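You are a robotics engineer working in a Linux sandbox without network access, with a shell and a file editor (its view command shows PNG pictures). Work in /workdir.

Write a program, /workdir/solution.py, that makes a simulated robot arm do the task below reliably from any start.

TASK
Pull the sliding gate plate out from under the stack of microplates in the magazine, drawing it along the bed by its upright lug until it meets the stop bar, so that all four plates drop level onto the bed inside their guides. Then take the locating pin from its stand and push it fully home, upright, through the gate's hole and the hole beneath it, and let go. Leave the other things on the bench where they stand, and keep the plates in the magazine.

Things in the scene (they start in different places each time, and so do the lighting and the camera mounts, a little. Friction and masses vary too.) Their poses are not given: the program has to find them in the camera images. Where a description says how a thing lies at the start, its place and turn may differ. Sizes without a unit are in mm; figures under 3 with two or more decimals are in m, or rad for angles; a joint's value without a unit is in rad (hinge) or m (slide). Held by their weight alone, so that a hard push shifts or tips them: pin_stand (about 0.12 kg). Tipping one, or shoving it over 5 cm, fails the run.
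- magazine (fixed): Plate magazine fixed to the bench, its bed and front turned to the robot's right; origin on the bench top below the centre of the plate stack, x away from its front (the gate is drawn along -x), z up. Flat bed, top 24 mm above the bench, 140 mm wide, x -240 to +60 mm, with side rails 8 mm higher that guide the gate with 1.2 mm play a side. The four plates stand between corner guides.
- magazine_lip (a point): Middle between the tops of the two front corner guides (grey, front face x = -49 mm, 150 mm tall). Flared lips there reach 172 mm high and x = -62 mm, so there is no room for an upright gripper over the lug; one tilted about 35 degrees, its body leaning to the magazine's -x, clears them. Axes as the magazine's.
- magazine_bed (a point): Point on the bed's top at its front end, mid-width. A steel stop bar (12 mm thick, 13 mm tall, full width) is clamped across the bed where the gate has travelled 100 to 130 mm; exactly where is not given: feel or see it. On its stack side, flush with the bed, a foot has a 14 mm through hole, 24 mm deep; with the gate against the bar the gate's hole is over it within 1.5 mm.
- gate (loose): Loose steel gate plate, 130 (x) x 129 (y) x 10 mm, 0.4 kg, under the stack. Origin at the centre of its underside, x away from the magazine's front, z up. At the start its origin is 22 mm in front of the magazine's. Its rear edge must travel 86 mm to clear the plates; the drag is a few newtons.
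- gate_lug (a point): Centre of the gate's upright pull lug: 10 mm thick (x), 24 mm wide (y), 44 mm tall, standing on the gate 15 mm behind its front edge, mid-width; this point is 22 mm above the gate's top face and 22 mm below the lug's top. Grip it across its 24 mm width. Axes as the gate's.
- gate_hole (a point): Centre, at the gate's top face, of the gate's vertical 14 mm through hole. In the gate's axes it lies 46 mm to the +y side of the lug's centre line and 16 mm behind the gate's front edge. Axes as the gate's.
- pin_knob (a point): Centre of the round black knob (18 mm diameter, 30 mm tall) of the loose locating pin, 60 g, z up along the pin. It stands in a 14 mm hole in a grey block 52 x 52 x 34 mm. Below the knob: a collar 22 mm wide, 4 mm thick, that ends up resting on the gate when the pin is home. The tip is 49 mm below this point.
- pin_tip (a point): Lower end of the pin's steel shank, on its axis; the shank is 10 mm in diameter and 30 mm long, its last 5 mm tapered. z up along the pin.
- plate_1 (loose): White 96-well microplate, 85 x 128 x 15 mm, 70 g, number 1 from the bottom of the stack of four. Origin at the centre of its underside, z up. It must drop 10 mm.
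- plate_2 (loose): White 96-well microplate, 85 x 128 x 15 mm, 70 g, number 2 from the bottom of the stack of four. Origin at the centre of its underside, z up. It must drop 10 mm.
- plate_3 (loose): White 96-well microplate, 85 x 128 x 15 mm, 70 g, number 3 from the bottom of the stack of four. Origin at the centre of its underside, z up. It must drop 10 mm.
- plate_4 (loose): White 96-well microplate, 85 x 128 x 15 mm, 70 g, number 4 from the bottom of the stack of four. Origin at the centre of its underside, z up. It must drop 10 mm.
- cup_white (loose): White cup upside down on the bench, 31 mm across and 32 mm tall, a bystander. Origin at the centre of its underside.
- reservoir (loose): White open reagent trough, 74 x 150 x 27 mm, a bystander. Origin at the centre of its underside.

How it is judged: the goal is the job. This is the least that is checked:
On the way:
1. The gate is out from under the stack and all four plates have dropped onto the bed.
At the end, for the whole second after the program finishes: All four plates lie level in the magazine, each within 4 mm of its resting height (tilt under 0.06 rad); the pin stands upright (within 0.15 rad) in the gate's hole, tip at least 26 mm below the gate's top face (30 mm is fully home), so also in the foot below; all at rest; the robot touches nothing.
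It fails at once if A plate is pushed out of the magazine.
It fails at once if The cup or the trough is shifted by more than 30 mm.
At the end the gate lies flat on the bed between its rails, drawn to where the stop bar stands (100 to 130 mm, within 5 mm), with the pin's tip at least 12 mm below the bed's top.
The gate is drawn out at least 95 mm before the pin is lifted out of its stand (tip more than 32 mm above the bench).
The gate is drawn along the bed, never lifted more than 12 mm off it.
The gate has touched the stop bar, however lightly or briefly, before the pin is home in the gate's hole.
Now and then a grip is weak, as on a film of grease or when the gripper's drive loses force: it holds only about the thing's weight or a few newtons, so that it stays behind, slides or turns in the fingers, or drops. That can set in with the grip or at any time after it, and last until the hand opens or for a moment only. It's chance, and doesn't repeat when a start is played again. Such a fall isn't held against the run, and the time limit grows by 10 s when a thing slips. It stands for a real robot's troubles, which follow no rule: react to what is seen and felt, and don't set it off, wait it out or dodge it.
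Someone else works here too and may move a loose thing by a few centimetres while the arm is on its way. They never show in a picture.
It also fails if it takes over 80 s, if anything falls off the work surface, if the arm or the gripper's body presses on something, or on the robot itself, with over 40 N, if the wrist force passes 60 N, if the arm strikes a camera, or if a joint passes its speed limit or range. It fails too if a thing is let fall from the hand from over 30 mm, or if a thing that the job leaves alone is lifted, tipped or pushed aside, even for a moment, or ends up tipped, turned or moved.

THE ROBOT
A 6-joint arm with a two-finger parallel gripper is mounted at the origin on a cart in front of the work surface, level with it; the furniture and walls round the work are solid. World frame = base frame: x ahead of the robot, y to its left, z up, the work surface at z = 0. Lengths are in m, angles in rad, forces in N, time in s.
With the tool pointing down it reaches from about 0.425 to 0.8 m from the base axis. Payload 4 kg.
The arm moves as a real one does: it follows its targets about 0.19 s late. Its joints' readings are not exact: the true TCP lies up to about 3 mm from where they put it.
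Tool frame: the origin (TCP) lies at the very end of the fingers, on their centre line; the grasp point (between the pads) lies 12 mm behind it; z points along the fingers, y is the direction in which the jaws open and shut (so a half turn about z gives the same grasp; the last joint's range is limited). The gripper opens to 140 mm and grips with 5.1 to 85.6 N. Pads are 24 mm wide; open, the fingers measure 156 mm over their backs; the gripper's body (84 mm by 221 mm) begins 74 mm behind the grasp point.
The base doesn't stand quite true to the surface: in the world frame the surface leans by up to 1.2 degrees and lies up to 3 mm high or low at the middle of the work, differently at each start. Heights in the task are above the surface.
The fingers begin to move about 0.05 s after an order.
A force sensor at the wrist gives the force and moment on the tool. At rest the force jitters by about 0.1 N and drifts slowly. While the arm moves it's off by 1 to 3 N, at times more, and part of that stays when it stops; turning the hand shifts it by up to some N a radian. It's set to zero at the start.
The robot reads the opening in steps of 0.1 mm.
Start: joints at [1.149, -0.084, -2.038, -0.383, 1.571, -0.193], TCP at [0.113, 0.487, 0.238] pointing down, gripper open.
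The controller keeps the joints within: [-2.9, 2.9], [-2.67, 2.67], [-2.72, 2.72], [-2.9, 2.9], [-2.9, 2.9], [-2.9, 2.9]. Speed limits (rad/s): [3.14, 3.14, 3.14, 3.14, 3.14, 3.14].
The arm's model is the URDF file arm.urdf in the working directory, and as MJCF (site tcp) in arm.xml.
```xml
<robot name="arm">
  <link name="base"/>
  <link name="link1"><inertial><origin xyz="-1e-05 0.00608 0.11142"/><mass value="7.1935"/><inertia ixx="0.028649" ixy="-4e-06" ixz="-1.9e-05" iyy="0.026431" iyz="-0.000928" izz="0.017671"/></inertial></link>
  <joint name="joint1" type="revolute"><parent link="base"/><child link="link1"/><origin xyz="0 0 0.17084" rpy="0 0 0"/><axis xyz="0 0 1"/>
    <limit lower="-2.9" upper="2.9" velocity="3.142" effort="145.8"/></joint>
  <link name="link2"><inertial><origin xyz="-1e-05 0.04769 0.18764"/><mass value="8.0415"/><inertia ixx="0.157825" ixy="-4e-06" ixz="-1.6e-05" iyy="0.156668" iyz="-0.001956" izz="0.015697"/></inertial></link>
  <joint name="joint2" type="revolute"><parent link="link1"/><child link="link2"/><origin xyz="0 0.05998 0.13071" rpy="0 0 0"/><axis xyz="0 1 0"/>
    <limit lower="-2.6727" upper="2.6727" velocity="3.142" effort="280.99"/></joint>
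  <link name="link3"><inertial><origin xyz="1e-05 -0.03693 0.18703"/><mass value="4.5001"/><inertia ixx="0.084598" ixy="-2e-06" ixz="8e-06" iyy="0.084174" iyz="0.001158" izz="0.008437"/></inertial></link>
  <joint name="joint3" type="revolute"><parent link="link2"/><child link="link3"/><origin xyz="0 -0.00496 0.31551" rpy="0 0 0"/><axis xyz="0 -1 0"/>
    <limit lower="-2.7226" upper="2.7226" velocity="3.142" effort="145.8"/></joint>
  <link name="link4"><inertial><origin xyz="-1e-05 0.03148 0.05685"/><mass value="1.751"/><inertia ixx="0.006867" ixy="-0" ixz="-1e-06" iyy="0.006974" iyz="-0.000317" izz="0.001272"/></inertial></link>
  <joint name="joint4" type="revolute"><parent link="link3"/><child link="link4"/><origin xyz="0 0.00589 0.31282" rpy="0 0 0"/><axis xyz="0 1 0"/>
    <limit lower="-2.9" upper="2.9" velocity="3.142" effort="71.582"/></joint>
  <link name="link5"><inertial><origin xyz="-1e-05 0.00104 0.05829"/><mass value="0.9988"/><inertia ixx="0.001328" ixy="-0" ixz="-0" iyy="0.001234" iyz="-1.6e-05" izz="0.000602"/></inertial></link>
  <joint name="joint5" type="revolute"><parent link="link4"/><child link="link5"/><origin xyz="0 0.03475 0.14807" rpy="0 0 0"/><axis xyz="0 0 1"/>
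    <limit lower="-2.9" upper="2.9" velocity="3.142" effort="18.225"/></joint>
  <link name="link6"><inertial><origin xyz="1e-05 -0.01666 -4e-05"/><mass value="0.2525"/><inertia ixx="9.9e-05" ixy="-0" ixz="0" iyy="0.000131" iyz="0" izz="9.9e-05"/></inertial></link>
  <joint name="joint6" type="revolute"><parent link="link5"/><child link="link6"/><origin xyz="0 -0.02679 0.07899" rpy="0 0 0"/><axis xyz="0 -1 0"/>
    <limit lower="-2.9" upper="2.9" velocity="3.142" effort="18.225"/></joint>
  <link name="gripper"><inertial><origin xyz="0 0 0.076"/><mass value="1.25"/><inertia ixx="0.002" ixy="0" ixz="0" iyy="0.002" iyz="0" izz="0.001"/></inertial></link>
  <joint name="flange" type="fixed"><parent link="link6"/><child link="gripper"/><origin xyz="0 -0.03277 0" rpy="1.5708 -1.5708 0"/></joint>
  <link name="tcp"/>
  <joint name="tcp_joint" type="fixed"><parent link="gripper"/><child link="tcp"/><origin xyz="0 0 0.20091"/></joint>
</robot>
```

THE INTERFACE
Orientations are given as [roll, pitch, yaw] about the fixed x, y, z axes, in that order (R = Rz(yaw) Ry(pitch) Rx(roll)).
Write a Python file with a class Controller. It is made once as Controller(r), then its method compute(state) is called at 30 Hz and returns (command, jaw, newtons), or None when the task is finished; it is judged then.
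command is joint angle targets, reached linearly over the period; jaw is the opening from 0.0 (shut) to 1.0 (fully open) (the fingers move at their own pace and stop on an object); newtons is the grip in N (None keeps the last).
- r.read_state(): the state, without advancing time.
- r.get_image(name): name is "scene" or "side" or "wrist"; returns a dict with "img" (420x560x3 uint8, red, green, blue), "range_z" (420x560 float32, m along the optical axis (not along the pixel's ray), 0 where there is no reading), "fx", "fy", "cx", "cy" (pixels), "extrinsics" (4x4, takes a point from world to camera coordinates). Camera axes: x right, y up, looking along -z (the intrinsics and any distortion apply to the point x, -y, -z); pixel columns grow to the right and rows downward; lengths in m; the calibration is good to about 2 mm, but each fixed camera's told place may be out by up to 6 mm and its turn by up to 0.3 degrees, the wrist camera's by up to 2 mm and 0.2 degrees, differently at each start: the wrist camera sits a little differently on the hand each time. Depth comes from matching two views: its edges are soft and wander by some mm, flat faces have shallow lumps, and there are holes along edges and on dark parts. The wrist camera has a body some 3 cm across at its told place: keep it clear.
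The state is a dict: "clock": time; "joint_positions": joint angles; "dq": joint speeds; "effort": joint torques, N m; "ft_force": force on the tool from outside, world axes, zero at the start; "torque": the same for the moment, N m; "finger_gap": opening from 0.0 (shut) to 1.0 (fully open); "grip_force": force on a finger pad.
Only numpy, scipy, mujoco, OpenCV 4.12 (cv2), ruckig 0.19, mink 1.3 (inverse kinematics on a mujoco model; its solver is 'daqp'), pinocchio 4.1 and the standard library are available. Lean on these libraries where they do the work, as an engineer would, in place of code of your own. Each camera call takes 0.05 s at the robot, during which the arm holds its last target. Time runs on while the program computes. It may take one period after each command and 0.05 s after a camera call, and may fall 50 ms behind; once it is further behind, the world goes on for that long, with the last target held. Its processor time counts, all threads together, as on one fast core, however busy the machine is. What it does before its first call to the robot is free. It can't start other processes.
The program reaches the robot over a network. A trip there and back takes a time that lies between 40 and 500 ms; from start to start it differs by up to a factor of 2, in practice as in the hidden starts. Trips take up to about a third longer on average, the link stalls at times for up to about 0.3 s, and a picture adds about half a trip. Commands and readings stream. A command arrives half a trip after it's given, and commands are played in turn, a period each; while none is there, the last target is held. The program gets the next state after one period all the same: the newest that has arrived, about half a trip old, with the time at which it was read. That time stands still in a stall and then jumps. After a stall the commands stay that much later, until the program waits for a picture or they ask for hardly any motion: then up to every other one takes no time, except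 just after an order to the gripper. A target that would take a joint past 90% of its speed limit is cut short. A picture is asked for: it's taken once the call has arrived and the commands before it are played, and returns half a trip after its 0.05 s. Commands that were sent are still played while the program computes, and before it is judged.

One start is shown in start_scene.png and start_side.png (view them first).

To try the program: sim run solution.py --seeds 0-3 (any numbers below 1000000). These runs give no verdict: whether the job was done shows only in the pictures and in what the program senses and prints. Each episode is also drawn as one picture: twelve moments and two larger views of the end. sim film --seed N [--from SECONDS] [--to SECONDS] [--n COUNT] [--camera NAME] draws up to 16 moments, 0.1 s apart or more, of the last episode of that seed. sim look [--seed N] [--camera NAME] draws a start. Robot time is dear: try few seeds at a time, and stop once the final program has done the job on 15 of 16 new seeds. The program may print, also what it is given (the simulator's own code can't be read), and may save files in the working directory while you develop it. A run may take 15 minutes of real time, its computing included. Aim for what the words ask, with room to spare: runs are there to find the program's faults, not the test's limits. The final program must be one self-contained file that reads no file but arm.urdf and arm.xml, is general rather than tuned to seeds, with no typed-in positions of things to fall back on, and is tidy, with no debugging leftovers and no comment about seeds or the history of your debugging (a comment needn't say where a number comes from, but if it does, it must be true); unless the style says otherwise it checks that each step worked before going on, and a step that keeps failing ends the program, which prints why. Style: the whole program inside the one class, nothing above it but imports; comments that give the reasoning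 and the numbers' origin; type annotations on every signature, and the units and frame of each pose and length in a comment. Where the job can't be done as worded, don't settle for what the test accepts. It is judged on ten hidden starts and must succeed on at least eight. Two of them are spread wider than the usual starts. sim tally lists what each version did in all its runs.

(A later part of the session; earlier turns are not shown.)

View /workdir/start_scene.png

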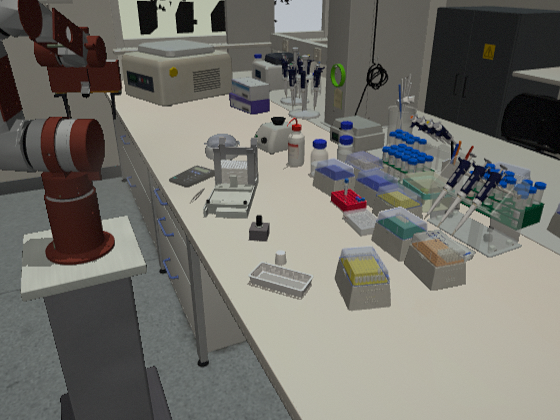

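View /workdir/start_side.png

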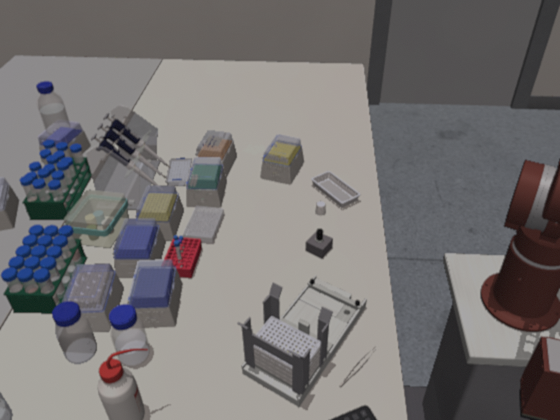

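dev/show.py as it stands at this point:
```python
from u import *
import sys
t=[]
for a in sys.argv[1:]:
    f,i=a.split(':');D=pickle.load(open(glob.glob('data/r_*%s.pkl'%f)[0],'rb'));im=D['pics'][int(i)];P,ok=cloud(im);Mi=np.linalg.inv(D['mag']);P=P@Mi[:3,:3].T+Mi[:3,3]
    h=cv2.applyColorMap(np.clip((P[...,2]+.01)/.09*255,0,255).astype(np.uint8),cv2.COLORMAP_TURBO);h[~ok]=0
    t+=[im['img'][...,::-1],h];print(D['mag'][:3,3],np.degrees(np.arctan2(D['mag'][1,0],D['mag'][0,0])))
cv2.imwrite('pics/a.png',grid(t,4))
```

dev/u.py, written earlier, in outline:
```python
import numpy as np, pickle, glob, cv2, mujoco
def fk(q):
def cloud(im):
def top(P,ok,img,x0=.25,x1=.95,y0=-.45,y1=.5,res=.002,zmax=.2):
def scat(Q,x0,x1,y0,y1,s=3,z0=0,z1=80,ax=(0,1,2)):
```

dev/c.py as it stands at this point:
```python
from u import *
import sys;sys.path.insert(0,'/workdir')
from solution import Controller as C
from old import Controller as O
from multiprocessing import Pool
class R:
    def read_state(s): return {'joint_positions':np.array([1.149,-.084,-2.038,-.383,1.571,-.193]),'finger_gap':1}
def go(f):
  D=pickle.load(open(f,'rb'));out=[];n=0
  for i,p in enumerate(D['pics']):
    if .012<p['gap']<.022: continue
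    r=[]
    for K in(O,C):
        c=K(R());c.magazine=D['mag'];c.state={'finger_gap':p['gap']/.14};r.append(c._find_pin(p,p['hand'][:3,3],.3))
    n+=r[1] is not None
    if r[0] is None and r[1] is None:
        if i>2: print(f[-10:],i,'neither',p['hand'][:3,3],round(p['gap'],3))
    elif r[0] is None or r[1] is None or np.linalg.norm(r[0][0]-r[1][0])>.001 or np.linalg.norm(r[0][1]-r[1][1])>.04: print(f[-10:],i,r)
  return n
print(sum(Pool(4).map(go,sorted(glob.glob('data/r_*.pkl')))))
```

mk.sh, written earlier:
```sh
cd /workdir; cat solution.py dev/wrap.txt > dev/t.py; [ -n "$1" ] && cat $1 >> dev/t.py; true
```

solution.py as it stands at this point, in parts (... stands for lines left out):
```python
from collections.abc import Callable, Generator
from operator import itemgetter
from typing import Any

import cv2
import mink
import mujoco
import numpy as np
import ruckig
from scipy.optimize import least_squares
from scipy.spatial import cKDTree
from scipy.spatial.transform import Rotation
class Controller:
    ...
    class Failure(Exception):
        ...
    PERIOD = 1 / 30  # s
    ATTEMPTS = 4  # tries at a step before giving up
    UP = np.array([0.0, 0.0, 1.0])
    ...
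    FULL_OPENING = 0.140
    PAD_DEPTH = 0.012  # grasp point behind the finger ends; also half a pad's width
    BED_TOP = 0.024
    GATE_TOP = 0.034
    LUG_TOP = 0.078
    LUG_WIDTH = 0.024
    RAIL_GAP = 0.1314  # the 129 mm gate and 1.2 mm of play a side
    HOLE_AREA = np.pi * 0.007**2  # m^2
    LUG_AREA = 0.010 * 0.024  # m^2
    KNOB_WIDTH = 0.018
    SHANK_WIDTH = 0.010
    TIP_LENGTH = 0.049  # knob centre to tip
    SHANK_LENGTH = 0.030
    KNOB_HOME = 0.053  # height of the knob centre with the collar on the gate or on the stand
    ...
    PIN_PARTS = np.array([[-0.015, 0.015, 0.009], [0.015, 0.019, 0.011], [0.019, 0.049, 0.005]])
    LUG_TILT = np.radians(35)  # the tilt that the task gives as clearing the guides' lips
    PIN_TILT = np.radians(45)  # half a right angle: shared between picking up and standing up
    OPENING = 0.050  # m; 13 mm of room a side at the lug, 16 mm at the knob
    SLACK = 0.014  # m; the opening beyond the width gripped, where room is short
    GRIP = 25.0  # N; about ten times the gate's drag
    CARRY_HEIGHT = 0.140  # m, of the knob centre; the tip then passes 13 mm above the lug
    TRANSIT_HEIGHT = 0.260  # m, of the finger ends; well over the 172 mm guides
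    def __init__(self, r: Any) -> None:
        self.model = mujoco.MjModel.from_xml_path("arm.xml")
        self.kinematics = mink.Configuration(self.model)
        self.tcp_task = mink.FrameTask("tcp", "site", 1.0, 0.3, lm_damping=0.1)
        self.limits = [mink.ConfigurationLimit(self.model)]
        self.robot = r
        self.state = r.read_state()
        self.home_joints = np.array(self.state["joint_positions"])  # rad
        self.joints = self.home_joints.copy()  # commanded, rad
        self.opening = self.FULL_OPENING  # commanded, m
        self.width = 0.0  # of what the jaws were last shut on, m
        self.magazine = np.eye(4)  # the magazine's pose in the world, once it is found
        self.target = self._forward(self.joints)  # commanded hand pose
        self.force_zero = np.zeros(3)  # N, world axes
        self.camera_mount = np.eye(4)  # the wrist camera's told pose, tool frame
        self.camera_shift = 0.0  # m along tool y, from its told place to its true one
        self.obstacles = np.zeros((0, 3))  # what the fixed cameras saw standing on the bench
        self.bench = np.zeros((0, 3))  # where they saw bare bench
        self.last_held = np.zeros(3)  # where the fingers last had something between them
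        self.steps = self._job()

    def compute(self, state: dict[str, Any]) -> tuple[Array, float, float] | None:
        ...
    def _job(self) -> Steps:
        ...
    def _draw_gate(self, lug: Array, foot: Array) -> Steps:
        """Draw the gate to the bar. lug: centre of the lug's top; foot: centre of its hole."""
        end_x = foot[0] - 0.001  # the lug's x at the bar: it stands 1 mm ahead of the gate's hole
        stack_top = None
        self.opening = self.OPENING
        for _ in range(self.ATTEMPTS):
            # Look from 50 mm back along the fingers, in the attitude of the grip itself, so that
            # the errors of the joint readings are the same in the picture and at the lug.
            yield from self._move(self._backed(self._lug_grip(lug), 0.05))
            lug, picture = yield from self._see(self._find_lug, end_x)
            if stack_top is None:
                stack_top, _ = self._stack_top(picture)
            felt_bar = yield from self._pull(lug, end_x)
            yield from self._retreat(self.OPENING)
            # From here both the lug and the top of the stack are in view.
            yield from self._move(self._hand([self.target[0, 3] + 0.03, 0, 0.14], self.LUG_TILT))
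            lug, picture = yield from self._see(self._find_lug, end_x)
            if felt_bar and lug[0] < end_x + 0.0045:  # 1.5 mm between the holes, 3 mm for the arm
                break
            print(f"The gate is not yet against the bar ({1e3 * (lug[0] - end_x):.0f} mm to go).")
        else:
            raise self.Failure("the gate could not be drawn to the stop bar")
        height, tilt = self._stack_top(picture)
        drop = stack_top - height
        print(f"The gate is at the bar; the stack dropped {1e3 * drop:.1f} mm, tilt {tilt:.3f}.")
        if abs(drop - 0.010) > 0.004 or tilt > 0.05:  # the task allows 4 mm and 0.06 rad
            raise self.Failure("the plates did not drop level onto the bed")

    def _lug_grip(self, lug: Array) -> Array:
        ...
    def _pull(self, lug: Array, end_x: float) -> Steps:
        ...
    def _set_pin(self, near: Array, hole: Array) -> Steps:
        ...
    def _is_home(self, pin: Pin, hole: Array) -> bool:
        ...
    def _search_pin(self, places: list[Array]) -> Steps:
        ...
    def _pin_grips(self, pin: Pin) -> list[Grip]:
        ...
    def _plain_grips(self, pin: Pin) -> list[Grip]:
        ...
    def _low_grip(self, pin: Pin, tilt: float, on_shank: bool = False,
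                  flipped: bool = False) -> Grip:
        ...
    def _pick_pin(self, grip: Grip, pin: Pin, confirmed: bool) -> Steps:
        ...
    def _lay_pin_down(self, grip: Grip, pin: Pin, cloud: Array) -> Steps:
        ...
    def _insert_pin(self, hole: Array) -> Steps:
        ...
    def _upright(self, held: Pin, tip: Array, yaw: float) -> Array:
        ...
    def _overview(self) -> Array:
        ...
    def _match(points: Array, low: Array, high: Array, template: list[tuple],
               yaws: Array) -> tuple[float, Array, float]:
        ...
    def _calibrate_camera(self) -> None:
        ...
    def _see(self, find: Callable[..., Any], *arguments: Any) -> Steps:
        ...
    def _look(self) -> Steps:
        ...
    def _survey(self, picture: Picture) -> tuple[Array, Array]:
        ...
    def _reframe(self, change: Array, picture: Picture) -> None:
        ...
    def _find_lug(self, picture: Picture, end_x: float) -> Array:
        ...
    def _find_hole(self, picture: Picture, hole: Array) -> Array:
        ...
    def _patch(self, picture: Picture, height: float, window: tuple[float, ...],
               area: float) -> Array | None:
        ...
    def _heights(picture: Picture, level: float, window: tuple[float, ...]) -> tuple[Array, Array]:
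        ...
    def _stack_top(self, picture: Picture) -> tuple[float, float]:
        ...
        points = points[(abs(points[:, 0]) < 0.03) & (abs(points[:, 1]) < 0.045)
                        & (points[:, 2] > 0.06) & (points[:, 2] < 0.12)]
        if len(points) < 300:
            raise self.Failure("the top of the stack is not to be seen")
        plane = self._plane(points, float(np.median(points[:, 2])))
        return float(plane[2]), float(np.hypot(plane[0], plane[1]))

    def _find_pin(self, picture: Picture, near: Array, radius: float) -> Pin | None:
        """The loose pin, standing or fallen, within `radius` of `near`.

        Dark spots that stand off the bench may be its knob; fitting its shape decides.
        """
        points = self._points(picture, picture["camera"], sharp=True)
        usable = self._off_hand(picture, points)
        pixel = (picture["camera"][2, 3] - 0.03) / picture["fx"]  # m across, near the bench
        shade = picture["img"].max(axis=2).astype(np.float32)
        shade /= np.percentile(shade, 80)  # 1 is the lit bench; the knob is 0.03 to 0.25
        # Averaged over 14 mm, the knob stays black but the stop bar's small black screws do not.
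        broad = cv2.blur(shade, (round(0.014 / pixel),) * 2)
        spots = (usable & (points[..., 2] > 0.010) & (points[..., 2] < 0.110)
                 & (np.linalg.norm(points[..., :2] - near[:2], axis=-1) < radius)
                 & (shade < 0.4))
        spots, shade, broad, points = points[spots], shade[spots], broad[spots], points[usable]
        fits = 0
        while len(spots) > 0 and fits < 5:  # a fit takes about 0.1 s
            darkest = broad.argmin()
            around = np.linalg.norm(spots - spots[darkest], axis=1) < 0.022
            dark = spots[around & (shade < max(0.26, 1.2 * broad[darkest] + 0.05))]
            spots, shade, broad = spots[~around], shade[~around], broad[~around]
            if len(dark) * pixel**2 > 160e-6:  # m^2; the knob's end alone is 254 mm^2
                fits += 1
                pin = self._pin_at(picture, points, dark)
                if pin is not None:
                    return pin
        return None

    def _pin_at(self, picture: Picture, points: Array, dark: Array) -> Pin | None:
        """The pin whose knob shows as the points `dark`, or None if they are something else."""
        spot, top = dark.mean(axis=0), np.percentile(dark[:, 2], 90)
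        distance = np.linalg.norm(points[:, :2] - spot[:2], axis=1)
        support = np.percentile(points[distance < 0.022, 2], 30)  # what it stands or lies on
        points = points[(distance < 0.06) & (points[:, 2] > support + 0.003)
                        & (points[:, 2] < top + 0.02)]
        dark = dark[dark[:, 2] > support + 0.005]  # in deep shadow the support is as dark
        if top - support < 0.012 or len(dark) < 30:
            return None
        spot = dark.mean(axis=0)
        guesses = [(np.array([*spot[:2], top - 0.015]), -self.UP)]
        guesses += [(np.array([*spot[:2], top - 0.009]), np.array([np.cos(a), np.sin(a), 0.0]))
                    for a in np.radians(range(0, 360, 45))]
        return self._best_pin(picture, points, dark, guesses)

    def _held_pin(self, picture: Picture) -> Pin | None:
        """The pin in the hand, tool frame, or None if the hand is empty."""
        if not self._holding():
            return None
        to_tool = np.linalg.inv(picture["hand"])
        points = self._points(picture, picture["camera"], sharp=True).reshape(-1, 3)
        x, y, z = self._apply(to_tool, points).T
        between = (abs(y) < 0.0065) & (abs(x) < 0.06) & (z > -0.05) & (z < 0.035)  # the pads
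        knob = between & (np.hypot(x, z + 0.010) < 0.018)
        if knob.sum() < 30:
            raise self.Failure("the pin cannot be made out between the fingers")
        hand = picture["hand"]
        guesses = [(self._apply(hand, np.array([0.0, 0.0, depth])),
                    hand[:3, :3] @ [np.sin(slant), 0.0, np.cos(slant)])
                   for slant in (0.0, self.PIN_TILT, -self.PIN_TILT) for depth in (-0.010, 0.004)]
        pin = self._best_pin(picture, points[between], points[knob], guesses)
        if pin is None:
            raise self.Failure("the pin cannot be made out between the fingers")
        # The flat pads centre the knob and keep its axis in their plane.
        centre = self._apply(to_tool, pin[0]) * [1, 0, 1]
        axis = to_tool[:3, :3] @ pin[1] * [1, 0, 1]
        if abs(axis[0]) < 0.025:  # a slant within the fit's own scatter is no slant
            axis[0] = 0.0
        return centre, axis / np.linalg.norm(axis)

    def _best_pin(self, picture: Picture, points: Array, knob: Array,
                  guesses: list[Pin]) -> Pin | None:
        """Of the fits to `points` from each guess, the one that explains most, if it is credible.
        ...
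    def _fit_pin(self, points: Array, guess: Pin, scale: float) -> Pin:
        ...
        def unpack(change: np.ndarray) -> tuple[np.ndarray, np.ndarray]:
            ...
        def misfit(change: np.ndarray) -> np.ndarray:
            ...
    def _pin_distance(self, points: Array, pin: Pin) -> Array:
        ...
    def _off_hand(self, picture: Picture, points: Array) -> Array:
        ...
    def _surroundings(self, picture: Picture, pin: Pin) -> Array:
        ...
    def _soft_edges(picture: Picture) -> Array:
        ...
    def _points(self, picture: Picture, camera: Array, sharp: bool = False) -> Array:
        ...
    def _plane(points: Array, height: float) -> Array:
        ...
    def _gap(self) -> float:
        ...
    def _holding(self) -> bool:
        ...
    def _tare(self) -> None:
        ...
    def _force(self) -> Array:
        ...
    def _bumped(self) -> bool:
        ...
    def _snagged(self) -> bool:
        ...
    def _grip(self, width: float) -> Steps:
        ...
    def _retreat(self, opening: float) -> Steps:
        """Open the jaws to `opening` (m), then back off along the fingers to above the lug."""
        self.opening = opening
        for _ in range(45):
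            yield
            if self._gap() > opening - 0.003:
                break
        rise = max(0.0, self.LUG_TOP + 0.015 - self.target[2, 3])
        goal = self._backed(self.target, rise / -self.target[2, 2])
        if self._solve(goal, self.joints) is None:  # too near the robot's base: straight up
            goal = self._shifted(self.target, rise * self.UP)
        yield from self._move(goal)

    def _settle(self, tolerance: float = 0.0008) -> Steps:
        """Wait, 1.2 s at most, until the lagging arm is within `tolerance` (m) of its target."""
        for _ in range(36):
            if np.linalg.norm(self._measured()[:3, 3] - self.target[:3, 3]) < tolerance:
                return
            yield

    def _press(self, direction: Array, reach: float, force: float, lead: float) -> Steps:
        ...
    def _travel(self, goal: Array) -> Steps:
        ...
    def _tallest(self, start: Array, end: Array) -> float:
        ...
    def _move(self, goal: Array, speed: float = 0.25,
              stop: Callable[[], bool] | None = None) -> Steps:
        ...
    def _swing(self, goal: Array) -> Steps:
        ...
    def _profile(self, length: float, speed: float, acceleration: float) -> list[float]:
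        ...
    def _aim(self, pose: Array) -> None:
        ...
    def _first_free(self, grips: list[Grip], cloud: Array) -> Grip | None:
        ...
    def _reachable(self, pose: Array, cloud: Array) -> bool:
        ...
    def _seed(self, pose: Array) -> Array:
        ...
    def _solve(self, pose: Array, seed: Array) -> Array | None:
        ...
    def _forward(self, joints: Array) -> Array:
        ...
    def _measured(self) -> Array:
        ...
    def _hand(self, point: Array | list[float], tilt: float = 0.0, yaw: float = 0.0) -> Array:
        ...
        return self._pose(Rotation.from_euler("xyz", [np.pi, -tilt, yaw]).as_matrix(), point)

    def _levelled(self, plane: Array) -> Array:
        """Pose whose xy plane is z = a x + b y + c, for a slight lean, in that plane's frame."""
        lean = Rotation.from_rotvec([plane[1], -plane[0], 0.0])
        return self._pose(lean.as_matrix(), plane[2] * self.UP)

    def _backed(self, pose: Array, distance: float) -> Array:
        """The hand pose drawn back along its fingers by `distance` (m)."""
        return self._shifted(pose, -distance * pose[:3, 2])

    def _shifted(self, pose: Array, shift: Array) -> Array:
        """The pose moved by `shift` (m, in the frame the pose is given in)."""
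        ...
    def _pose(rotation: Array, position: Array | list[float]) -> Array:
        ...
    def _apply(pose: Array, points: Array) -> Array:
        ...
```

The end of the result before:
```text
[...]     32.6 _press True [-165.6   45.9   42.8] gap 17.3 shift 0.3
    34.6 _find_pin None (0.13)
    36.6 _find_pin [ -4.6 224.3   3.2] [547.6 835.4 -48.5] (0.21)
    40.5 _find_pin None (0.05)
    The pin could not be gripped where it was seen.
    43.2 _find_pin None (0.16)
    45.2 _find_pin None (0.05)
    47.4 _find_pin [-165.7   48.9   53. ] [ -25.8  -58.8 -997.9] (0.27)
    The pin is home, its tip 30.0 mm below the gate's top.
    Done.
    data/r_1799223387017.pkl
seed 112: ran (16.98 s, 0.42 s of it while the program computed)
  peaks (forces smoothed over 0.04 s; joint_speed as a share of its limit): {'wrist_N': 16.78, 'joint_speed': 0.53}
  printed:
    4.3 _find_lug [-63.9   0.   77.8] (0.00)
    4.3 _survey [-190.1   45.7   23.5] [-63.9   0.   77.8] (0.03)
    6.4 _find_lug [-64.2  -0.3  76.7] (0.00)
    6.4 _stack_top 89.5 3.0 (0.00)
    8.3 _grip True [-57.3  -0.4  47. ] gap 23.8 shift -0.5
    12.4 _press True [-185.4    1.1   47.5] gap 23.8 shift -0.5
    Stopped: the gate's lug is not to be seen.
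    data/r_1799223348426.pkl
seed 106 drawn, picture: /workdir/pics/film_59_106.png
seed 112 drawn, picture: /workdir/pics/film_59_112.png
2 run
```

```bash
cd /workdir; python3 dev/show.py 387017:9 387017:10; cat > dev/d.py <<'E'
from u import *
import sys;sys.path.insert(0,'/workdir')
from solution import Controller as C
class R:
    def read_state(s): return {'joint_positions':np.array([1.149,-.084,-2.038,-.383,1.571,-.193]),'finger_gap':1}
D=pickle.load(open(glob.glob('data/r_*387017.pkl')[0],'rb'))
for i in(9,10):
  c=C(R());c.magazine=D['mag'];p=D['pics'][i];c.state={'finger_gap':p['gap']/.14}
  o=c._best_pin
  def f(pic,pts,dark,gs):
    r=c._fit_pin(dark,gs[0],.001);d=c._pin_distance(dark,r);print('cand',len(dark),len(pts),dark.mean(0),r,np.mean(abs(d)<.0012),np.mean(d>.002),dark[d>.002].mean(0))
    return o(pic,pts,dark,gs)
  c._best_pin=f
  print(i,p['hand'][:3,3],c._find_pin(p,np.array([-.166,.046,0]),.3))
D=pickle.load(open(glob.glob('data/r_*348426.pkl')[0],'rb'));c.magazine=D['mag'];print(D['mag'],D['log'][:,15].min())
for t in(35,30,25,20):
  print(t,[ (c._solve(T,c._seed(T)) is not None,round(c.kinematics.q[2],2)) for T in [c._hand(p,np.radians(t)) for p in ([-.185,0,.047],[-.215,0,.093],[-.188,0,.093],[-.188,0,.14],[-.188,0,.17])]])
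T=c._hand([-.19,.046,.043]);print(c._solve(T,c._seed(T)),c._apply(c.magazine,T[:3,3]))
E
python3 dev/d.py
```

View /workdir/pics/a.png

```text
[0.5873 0.2245 0.0056] 67.72082914734226
[0.5873 0.2245 0.0056] 67.72082914734226
cand 401 10319 [-0.0427 -0.0539  0.056 ] (array([-0.0348, -0.0527,  0.0508]), array([ 0.1258,  0.1886, -0.974 ])) 0.6583541147132169 0.12718204488778054 [-0.043  -0.0639  0.0568]
cand 437 9838 [-0.0428  0.057   0.0548] (array([-0.0347,  0.0569,  0.0543]), array([-0.0102, -0.5392, -0.8421])) 0.6933638443935927 0.20137299771167047 [-0.0427  0.0582  0.053 ]
cand 544 3316 [-0.1622  0.0018  0.0586] (array([-0.1702,  0.0009,  0.0608]), array([ 0.0307,  0.1911, -0.9811])) 0.6360294117647058 0.24080882352941177 [-0.1623  0.0033  0.0595]
9 [-0.1656  0.0458  0.1095] None
cand 282 1129 [0.0002 0.2074 0.0123] (array([ 0.0004,  0.2069, -0.0027]), array([ 0.0975,  0.0676, -0.9929])) 0.7304964539007093 0.07446808510638298 [0.0031 0.2025 0.0125]
cand 276 1123 [-0.0069  0.2223  0.0116] (array([-0.0054,  0.2213, -0.0033]), array([ 0.1153, -0.0679, -0.991 ])) 0.7318840579710145 0.12681159420289856 [-0.0067  0.2193  0.0125]
10 [-0.1656  0.0457  0.2597] (array([-0.0046,  0.2243,  0.0032]), array([ 0.5476,  0.8354, -0.0485]))
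[[ 0.5734 -0.8192 -0.0117  0.5691]
 [ 0.8193  0.5733  0.0092  0.1914]
 [-0.0009 -0.0149  0.9999 -0.0053]
 [ 0.      0.      0.      1.    ]] -2.6688272174939156
35 [(True, np.float64(-2.62)), (False, np.float64(-2.71)), (True, np.float64(-2.67)), (True, np.float64(-2.68)), (True, np.float64(-2.66))]
30 [(True, np.float64(-2.61)), (True, np.float64(-2.69)), (True, np.float64(-2.65)), (True, np.float64(-2.65)), (True, np.float64(-2.62))]
25 [(True, np.float64(-2.59)), (True, np.float64(-2.67)), (True, np.float64(-2.62)), (True, np.float64(-2.61)), (True, np.float64(-2.58))]
20 [(True, np.float64(-2.57)), (True, np.float64(-2.64)), (True, np.float64(-2.59)), (True, np.float64(-2.57)), (True, np.float64(-2.53))]
[-0.0738  0.3505 -2.5404 -1.3324  1.5624 -1.0341] [0.422  0.0625 0.0372]
```

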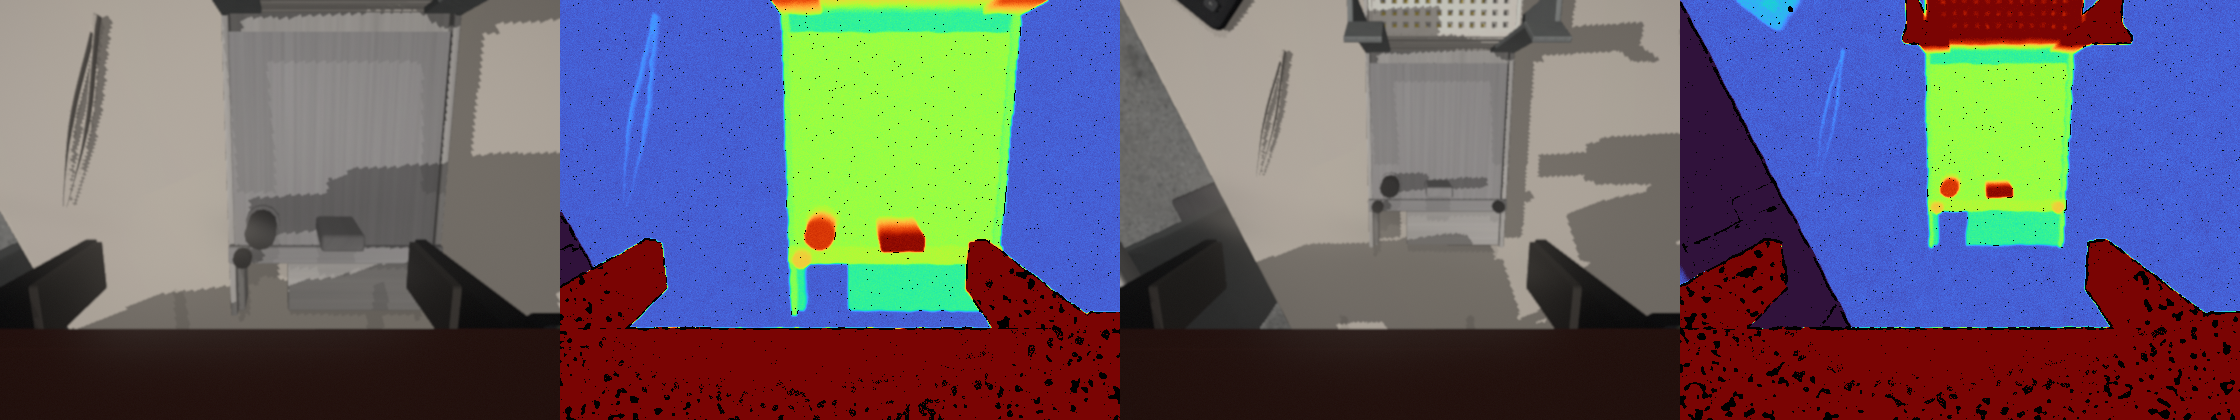

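```bash
cd /workdir; cp solution.py dev/old.py; python3 - <<'E'
s=open('solution.py').read()
def rep(a,b):
    global s
    assert s.count(a)==1,(s.count(a),a); s=s.replace(a,b)
def span(a,b,new):
    global s
    i=s.index(a);j=s.index(b,i);s=s[:i]+new+s[j:]
span("    def _find_pin","    def _held_pin",'''    def _find_pin(self, picture: Picture, near: Array, radius: float) -> Pin | None:
        """The loose pin, standing or fallen, within `radius` of `near`.

        What may be its knob is picked out by outline or by shade; fitting its shape decides.
        """
        points = self._points(picture, picture["camera"], sharp=True)
        usable = self._off_hand(picture, points)
        within = usable & (np.linalg.norm(points[..., :2] - near[:2], axis=-1) < radius)
        pixel = (picture["camera"][2, 3] - 0.03) / picture["fx"]  # m across, near the bench
        knobs = chain(self._standing_knobs(points, within, pixel),
                      self._dark_knobs(picture, points, within, pixel))
        for knob in islice(knobs, 7):  # a fit takes about 0.1 s
            pin = self._pin_at(picture, points[usable], knob)
            if pin is not None:
                return pin
        return None

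    def _standing_knobs(self, points: Array, within: Array, pixel: float) -> Iterator[Array]:
        """Point sets under discs as big and as high as the knob's end in the stand or the gate.

        This does without colour, because glare can turn the black knob grey.
        """
        tops = within & (abs(points[..., 2] - self.KNOB_HOME - 0.015) < 0.004)
        joined = cv2.morphologyEx(tops.astype(np.uint8), cv2.MORPH_CLOSE, np.ones((5, 5)))
        _, labels, stats, _ = cv2.connectedComponentsWithStats(joined)
        for label in 1 + np.flatnonzero(stats[1:, cv2.CC_STAT_AREA] * pixel**2 > 150e-6):  # m^2
            disc = points[tops & (labels == label), :2]
            middle = disc.mean(axis=0)
            if np.percentile(np.linalg.norm(disc - middle, axis=1), 95) < 0.0105:
                yield points[within & (np.linalg.norm(points[..., :2] - middle, axis=-1) < 0.012)]

    @staticmethod
    def _dark_knobs(picture: Picture, points: Array, within: Array,
                    pixel: float) -> Iterator[Array]:
        """Point sets of the dark spots that stand off the bench, darkest first."""
        shade = picture["img"].max(axis=2).astype(np.float32)
        shade /= np.percentile(shade, 80)  # 1 is the lit bench; without glare the knob is < 0.26
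        # Averaged over 14 mm, the knob stays black but the stop bar's small black screws do not.
        broad = cv2.blur(shade, (round(0.014 / pixel),) * 2)
        spots = within & (points[..., 2] > 0.010) & (points[..., 2] < 0.110) & (shade < 0.55)
        spots, shade, broad = points[spots], shade[spots], broad[spots]
        while len(spots) > 0:
            darkest = broad.argmin()
            around = np.linalg.norm(spots - spots[darkest], axis=1) < 0.022
            dark = spots[around & (shade < max(0.26, 1.2 * broad[darkest] + 0.05))]
            spots, shade, broad = spots[~around], shade[~around], broad[~around]
            if len(dark) * pixel**2 > 160e-6:  # m^2; the knob's end alone is 254 mm^2
                yield dark

    def _pin_at(self, picture: Picture, points: Array, knob: Array) -> Pin | None:
        """The pin whose knob shows as the points `knob`, or None if they are something else."""
        top = np.percentile(knob[:, 2], 90)
        distance = np.linalg.norm(points[:, :2] - knob[:, :2].mean(axis=0), axis=1)
        support = np.percentile(points[distance < 0.022, 2], 30)  # what it stands or lies on
        points = points[(distance < 0.06) & (points[:, 2] > support + 0.003)
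                        & (points[:, 2] < top + 0.02)]
        knob = knob[knob[:, 2] > support + 0.005]
        if top - support < 0.015 or len(knob) < 30:  # even lying down it is 18 mm high
            return None
        x, y, _ = knob.mean(axis=0)
        guesses = [(np.array([x, y, top - 0.015]), -self.UP)]
        guesses += [(np.array([x, y, top - 0.009]), np.array([np.cos(a), np.sin(a), 0.0]))
                    for a in np.radians(range(0, 360, 45))]
        pin = self._best_pin(picture, points, knob, guesses)
        # The knob's centre is at least its 9 mm radius above the support, less 3 mm for error.
        return pin if pin is not None and pin[0][2] > support + 0.006 else None

''')
rep("from collections.abc import Callable, Generator\n","from collections.abc import Callable, Generator, Iterator\nfrom itertools import chain, islice\n")
rep("yield from self._move(self._backed(self._lug_grip(lug), 0.05))","yield from self._move(self._stood_off(self._lug_grip(lug), 0.05))")
rep('''            yield from self._retreat(self.OPENING)
            # From here both the lug and the top of the stack are in view.
            yield from self._move(self._hand([self.target[0, 3] + 0.03, 0, 0.14], self.LUG_TILT))
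''','''            # From over the place of letting go, and at least 5 cm in front of the guides' lips,
            # both the lug and the top of the stack are in view.
            view = self._hand([min(self.target[0, 3], -0.115), 0.0, 0.17], np.radians(25))
            yield from self._retreat(self.OPENING)
            yield from self._move(view)
''')
span("        goal = self._backed(self.target, rise /","    def _settle",'''        yield from self._move(self._stood_off(self.target, rise / -self.target[2, 2]))

''')
rep('''    def _backed(self''','''    def _stood_off(self, pose: Array, distance: float) -> Array:
        """The hand pose drawn back by `distance` (m) along its fingers, if the arm can go there.

        Next to its base it cannot: then the hand goes straight up instead, and leans half as much.
        """
        back = self._backed(pose, distance)
        if self._solve(back, self.joints) is not None:
            return back
        return self._hand([*pose[:2, 3], back[2, 3]], np.arcsin(pose[2, 0]) / 2,
                          np.arctan2(pose[1, 0], pose[0, 0]))

    def _backed(self''')
open('solution.py','w').write(s)
E
awk 'length>100{print FILENAME": "FNR}' solution.py; OMP_NUM_THREADS=1 OPENBLAS_NUM_THREADS=1 python3 dev/c.py | grep -v 526098;  sh dev/mk.sh; sim run dev/t.py --seeds 106,112 | grep -v -e _held
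```

```text
155508.pkl 3 neither [-0.09   -0.0013  0.0874] 0.05
155508.pkl 4 neither [-0.1894  0.0002  0.1396] 0.05
720133.pkl 0 [None, (array([-0.0738,  0.0001,  0.0632]), array([ 0.0766,  0.0148, -0.997 ]))]
765565.pkl 0 [(array([-0.1932,  0.0257,  0.0284]), array([0.0587, 0.9983, 0.0071])), None]
765565.pkl 2 [(array([-0.0413, -0.0512,  0.0718]), array([0.0236, 0.9971, 0.0726])), None]
849160.pkl 3 [(array([-0.5165,  0.0593,  0.0518]), array([ 0.0231,  0.0085, -0.9997])), (array([-0.5161,  0.0599,  0.0518]), array([-0.0161, -0.0321, -0.9994]))]
306248.pkl 6 neither [-0.198  0.034  0.13 ] 0.001
314829.pkl 9 neither [-0.2167  0.0263  0.1301] 0.001
546943.pkl 6 neither [-0.1953  0.0379  0.13  ] 0.001
927021.pkl 10 neither [-0.336  -0.1519  0.0031] 0.032
348426.pkl 3 neither [-0.1554  0.0001  0.1399] 0.05
348426.pkl 4 neither [-0.1554  0.      0.14  ] 0.05
348426.pkl 5 neither [-0.1554  0.      0.14  ] 0.05
913855.pkl 6 neither [-0.1871  0.0458  0.1283] 0.001
387017.pkl 0 [None, (array([-0.0354,  0.0653,  0.0486]), array([ 0.0675, -0.9775, -0.1997]))]
387017.pkl 9 [None, (array([-0.1661,  0.0471,  0.0529]), array([ 0.0082,  0.0126, -0.9999]))]
387017.pkl 10 [(array([-0.0046,  0.2243,  0.0032]), array([ 0.5476,  0.8354, -0.0485])), (array([-0.1666,  0.0464,  0.0528]), array([ 0.0339,  0.0517, -0.9981]))]
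387017.pkl 11 neither [0.0158 0.2551 0.0407] 0.05
387017.pkl 12 neither [-0.0046  0.2245  0.1098] 0.14
387017.pkl 13 neither [-0.0047  0.2244  0.2596] 0.14
387017.pkl 14 [(array([-0.1657,  0.0489,  0.053 ]), array([-0.0258, -0.0588, -0.9979])), (array([-0.1665,  0.0481,  0.053 ]), array([ 0.0183, -0.016 , -0.9997]))]
913293.pkl 6 neither [-0.1857  0.0454  0.1285] 0.001
079316.pkl 6 neither [-0.1899  0.0456  0.1284] 0.001
079316.pkl 7 neither [-0.2451 -0.0073  0.1304] 0.05
079316.pkl 10 neither [-0.4367 -0.2517  0.26  ] 0.14
535737.pkl 0 [None, (array([-0.0756,  0.0003,  0.063 ]), array([ 0.0189, -0.0028, -0.9998]))]
151
seed 106: ran (36.53 s, 0.82 s of it while the program computed)
  peaks (forces smoothed over 0.04 s; joint_speed as a share of its limit): {'wrist_N': 17.74, 'joint_speed': 0.32}
  printed:
    4.6 _find_lug [-66.6   0.2  77.9] (0.00)
    4.6 _survey [-166.4   46.1   23.7] [-66.6   0.2  77.9] (0.02)
    6.3 _find_lug [-66.8  -0.1  76.8] (0.00)
    6.3 _stack_top 89.7 1.4 (0.01)
    8.2 _grip True [-60.   -0.3  47.3] gap 23.8 shift 0.3
    11.9 _press True [-161.4    0.7   48. ] gap 23.8 shift 0.3
    14.5 _find_lug [-167.9    1.2   77.2] (0.00)
    14.5 _stack_top 79.9 3.6 (0.01)
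    The gate is at the bar; the stack dropped 9.7 mm, tilt 0.004.
    17.4 _find_pin [-403.9  -68.6   52.8] [    3.2    -6.2 -1000. ] (0.11)
    18.6 _find_pin [-404.1  -68.7   53. ] [  17.3   -2.  -999.8] (0.11)
    20.9 _find_pin [-403.8  -69.    52.9] [ 4.000e-01  1.870e+01 -9.998e+02] (0.13)
    21.4 _grip True [-404.1  -68.7   43. ] gap 17.3 shift 0.3
    26.2 _find_hole [-166.1   46.9   33.8] (0.00)
    33.1 _press True [-165.9   45.7   42.8] gap 17.3 shift 0.3
    35.1 _find_pin [-166.2   46.8   52.8] [    7.1    -6.9 -1000. ] (0.11)
    The pin is home, its tip 30.2 mm below the gate's top.
    Done.
    data/r_1799223530185.pkl
seed 112: ran (37.68 s, 0.82 s of it while the program computed)
  peaks (forces smoothed over 0.04 s; joint_speed as a share of its limit): {'wrist_N': 17.0, 'joint_speed': 0.53}
  printed:
    4.4 _find_lug [-63.8  -0.5  77.7] (0.00)
    4.4 _survey [-189.9   46.2   23.6] [-63.8  -0.5  77.7] (0.02)
    6.4 _find_lug [-64.2  -0.3  76.6] (0.00)
    6.4 _stack_top 89.5 2.4 (0.00)
    8.2 _grip True [-57.4  -0.5  47. ] gap 23.8 shift -0.5
    12.4 _press True [-185.4    1.2   47.8] gap 23.8 shift -0.5
    15.2 _find_lug [-192.     0.2   77.3] (0.00)
    15.2 _stack_top 80.0 4.1 (0.00)
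    The gate is at the bar; the stack dropped 9.5 mm, tilt 0.004.
    18.3 _find_pin [-450.6 -162.9   52.9] [   2.3  -19.5 -999.8] (0.10)
    19.6 _find_pin [-450.9 -163.3   52.9] [   -2.9    -4.7 -1000. ] (0.10)
    21.6 _find_pin [-450.8 -163.2   52.7] [  -9.1   -9.6 -999.9] (0.13)
    22.2 _grip True [-451.  -163.4   43. ] gap 17.3 shift -0.5
    27.4 _find_hole [-189.4   46.9   33.9] (0.00)
    34.2 _press True [-189.    45.9   42.8] gap 17.3 shift -0.5
    36.2 _find_pin [-189.1   46.8   52.8] [  15.6  -19.8 -999.7] (0.13)
    The pin is home, its tip 30.2 mm below the gate's top.
    Done.
    data/r_1799223529868.pkl
seed 106 drawn, picture: /workdir/pics/film_61_106.png
seed 112 drawn, picture: /workdir/pics/film_61_112.png
2 run
```

```bash
cd /workdir; python3 - <<'E'
s=open('solution.py').read()
def rep(a,b):
    global s
    assert s.count(a)==1,(s.count(a),a); s=s.replace(a,b)
rep('''        pixel = (picture["camera"][2, 3] - 0.03)''','''        # In shadow the lug and the guides can pass for a knob, but their places are known.
        x, y = points[..., 0], abs(points[..., 1])
        within &= ~((abs(x - self.lug_x) < 0.011) & (y < 0.016)) & ~((x > -0.07) & (y < 0.08))
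        pixel = (picture["camera"][2, 3] - 0.03)''')
rep("        self.last_held = np.zeros(3)","        self.lug_x = np.inf  # m, of the lug once the gate is drawn\n        self.last_held = np.zeros(3)")
rep("        height, tilt = self._stack_top(picture)\n","        self.lug_x = lug[0]\n        height, tilt = self._stack_top(picture)\n")
open('solution.py','w').write(s)
E
awk 'length>100{print FILENAME": "FNR}' solution.py; sim run solution.py --seeds 200-207 | grep -v -e printed -e drawn
```

```text
seed 200: ran (43.88 s, 1.2 s of it while the program computed)
  peaks (forces smoothed over 0.04 s; joint_speed as a share of its limit): {'wrist_N': 15.38, 'joint_speed': 0.39}
    The gate is at the bar; the stack dropped 10.1 mm, tilt 0.002.
    The pin slipped out of the fingers.
    The pin is home, its tip 30.0 mm below the gate's top.
    Done.
seed 201: ran (38.57 s, 0.92 s of it while the program computed)
  peaks (forces smoothed over 0.04 s; joint_speed as a share of its limit): {'wrist_N': 17.29, 'joint_speed': 0.32}
    The gate is at the bar; the stack dropped 9.5 mm, tilt 0.002.
    The pin is home, its tip 30.3 mm below the gate's top.
    Done.
seed 202: ran (37.42 s, 0.85 s of it while the program computed)
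  peaks (forces smoothed over 0.04 s; joint_speed as a share of its limit): {'wrist_N': 13.16, 'joint_speed': 0.32}
    The gate is at the bar; the stack dropped 9.5 mm, tilt 0.002.
    The pin is home, its tip 30.2 mm below the gate's top.
    Done.
seed 203: ran (37.48 s, 0.92 s of it while the program computed)
  peaks (forces smoothed over 0.04 s; joint_speed as a share of its limit): {'wrist_N': 21.42, 'joint_speed': 0.32}
    The gate is at the bar; the stack dropped 9.5 mm, tilt 0.003.
    The pin is home, its tip 30.4 mm below the gate's top.
    Done.
seed 204: ran (34.36 s, 0.82 s of it while the program computed)
  peaks (forces smoothed over 0.04 s; joint_speed as a share of its limit): {'wrist_N': 16.27, 'joint_speed': 0.34}
    The gate is at the bar; the stack dropped 9.7 mm, tilt 0.005.
    The pin is home, its tip 30.2 mm below the gate's top.
    Done.
seed 205: ran (36.98 s, 0.84 s of it while the program computed)
  peaks (forces smoothed over 0.04 s; joint_speed as a share of its limit): {'wrist_N': 13.5, 'joint_speed': 0.32}
    The gate is at the bar; the stack dropped 9.9 mm, tilt 0.001.
    The pin is home, its tip 30.0 mm below the gate's top.
    Done.
seed 206: ran (37.38 s, 0.87 s of it while the program computed)
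  peaks (forces smoothed over 0.04 s; joint_speed as a share of its limit): {'wrist_N': 18.16, 'joint_speed': 0.37}
    The gate is at the bar; the stack dropped 9.6 mm, tilt 0.003.
    The pin is home, its tip 30.5 mm below the gate's top.
    Done.
seed 207: ran (36.03 s, 0.84 s of it while the program computed)
  peaks (forces smoothed over 0.04 s; joint_speed as a share of its limit): {'wrist_N': 16.77, 'joint_speed': 0.32}
    The gate is at the bar; the stack dropped 9.5 mm, tilt 0.001.
    The pin is home, its tip 30.5 mm below the gate's top.
    Done.
8 run
```

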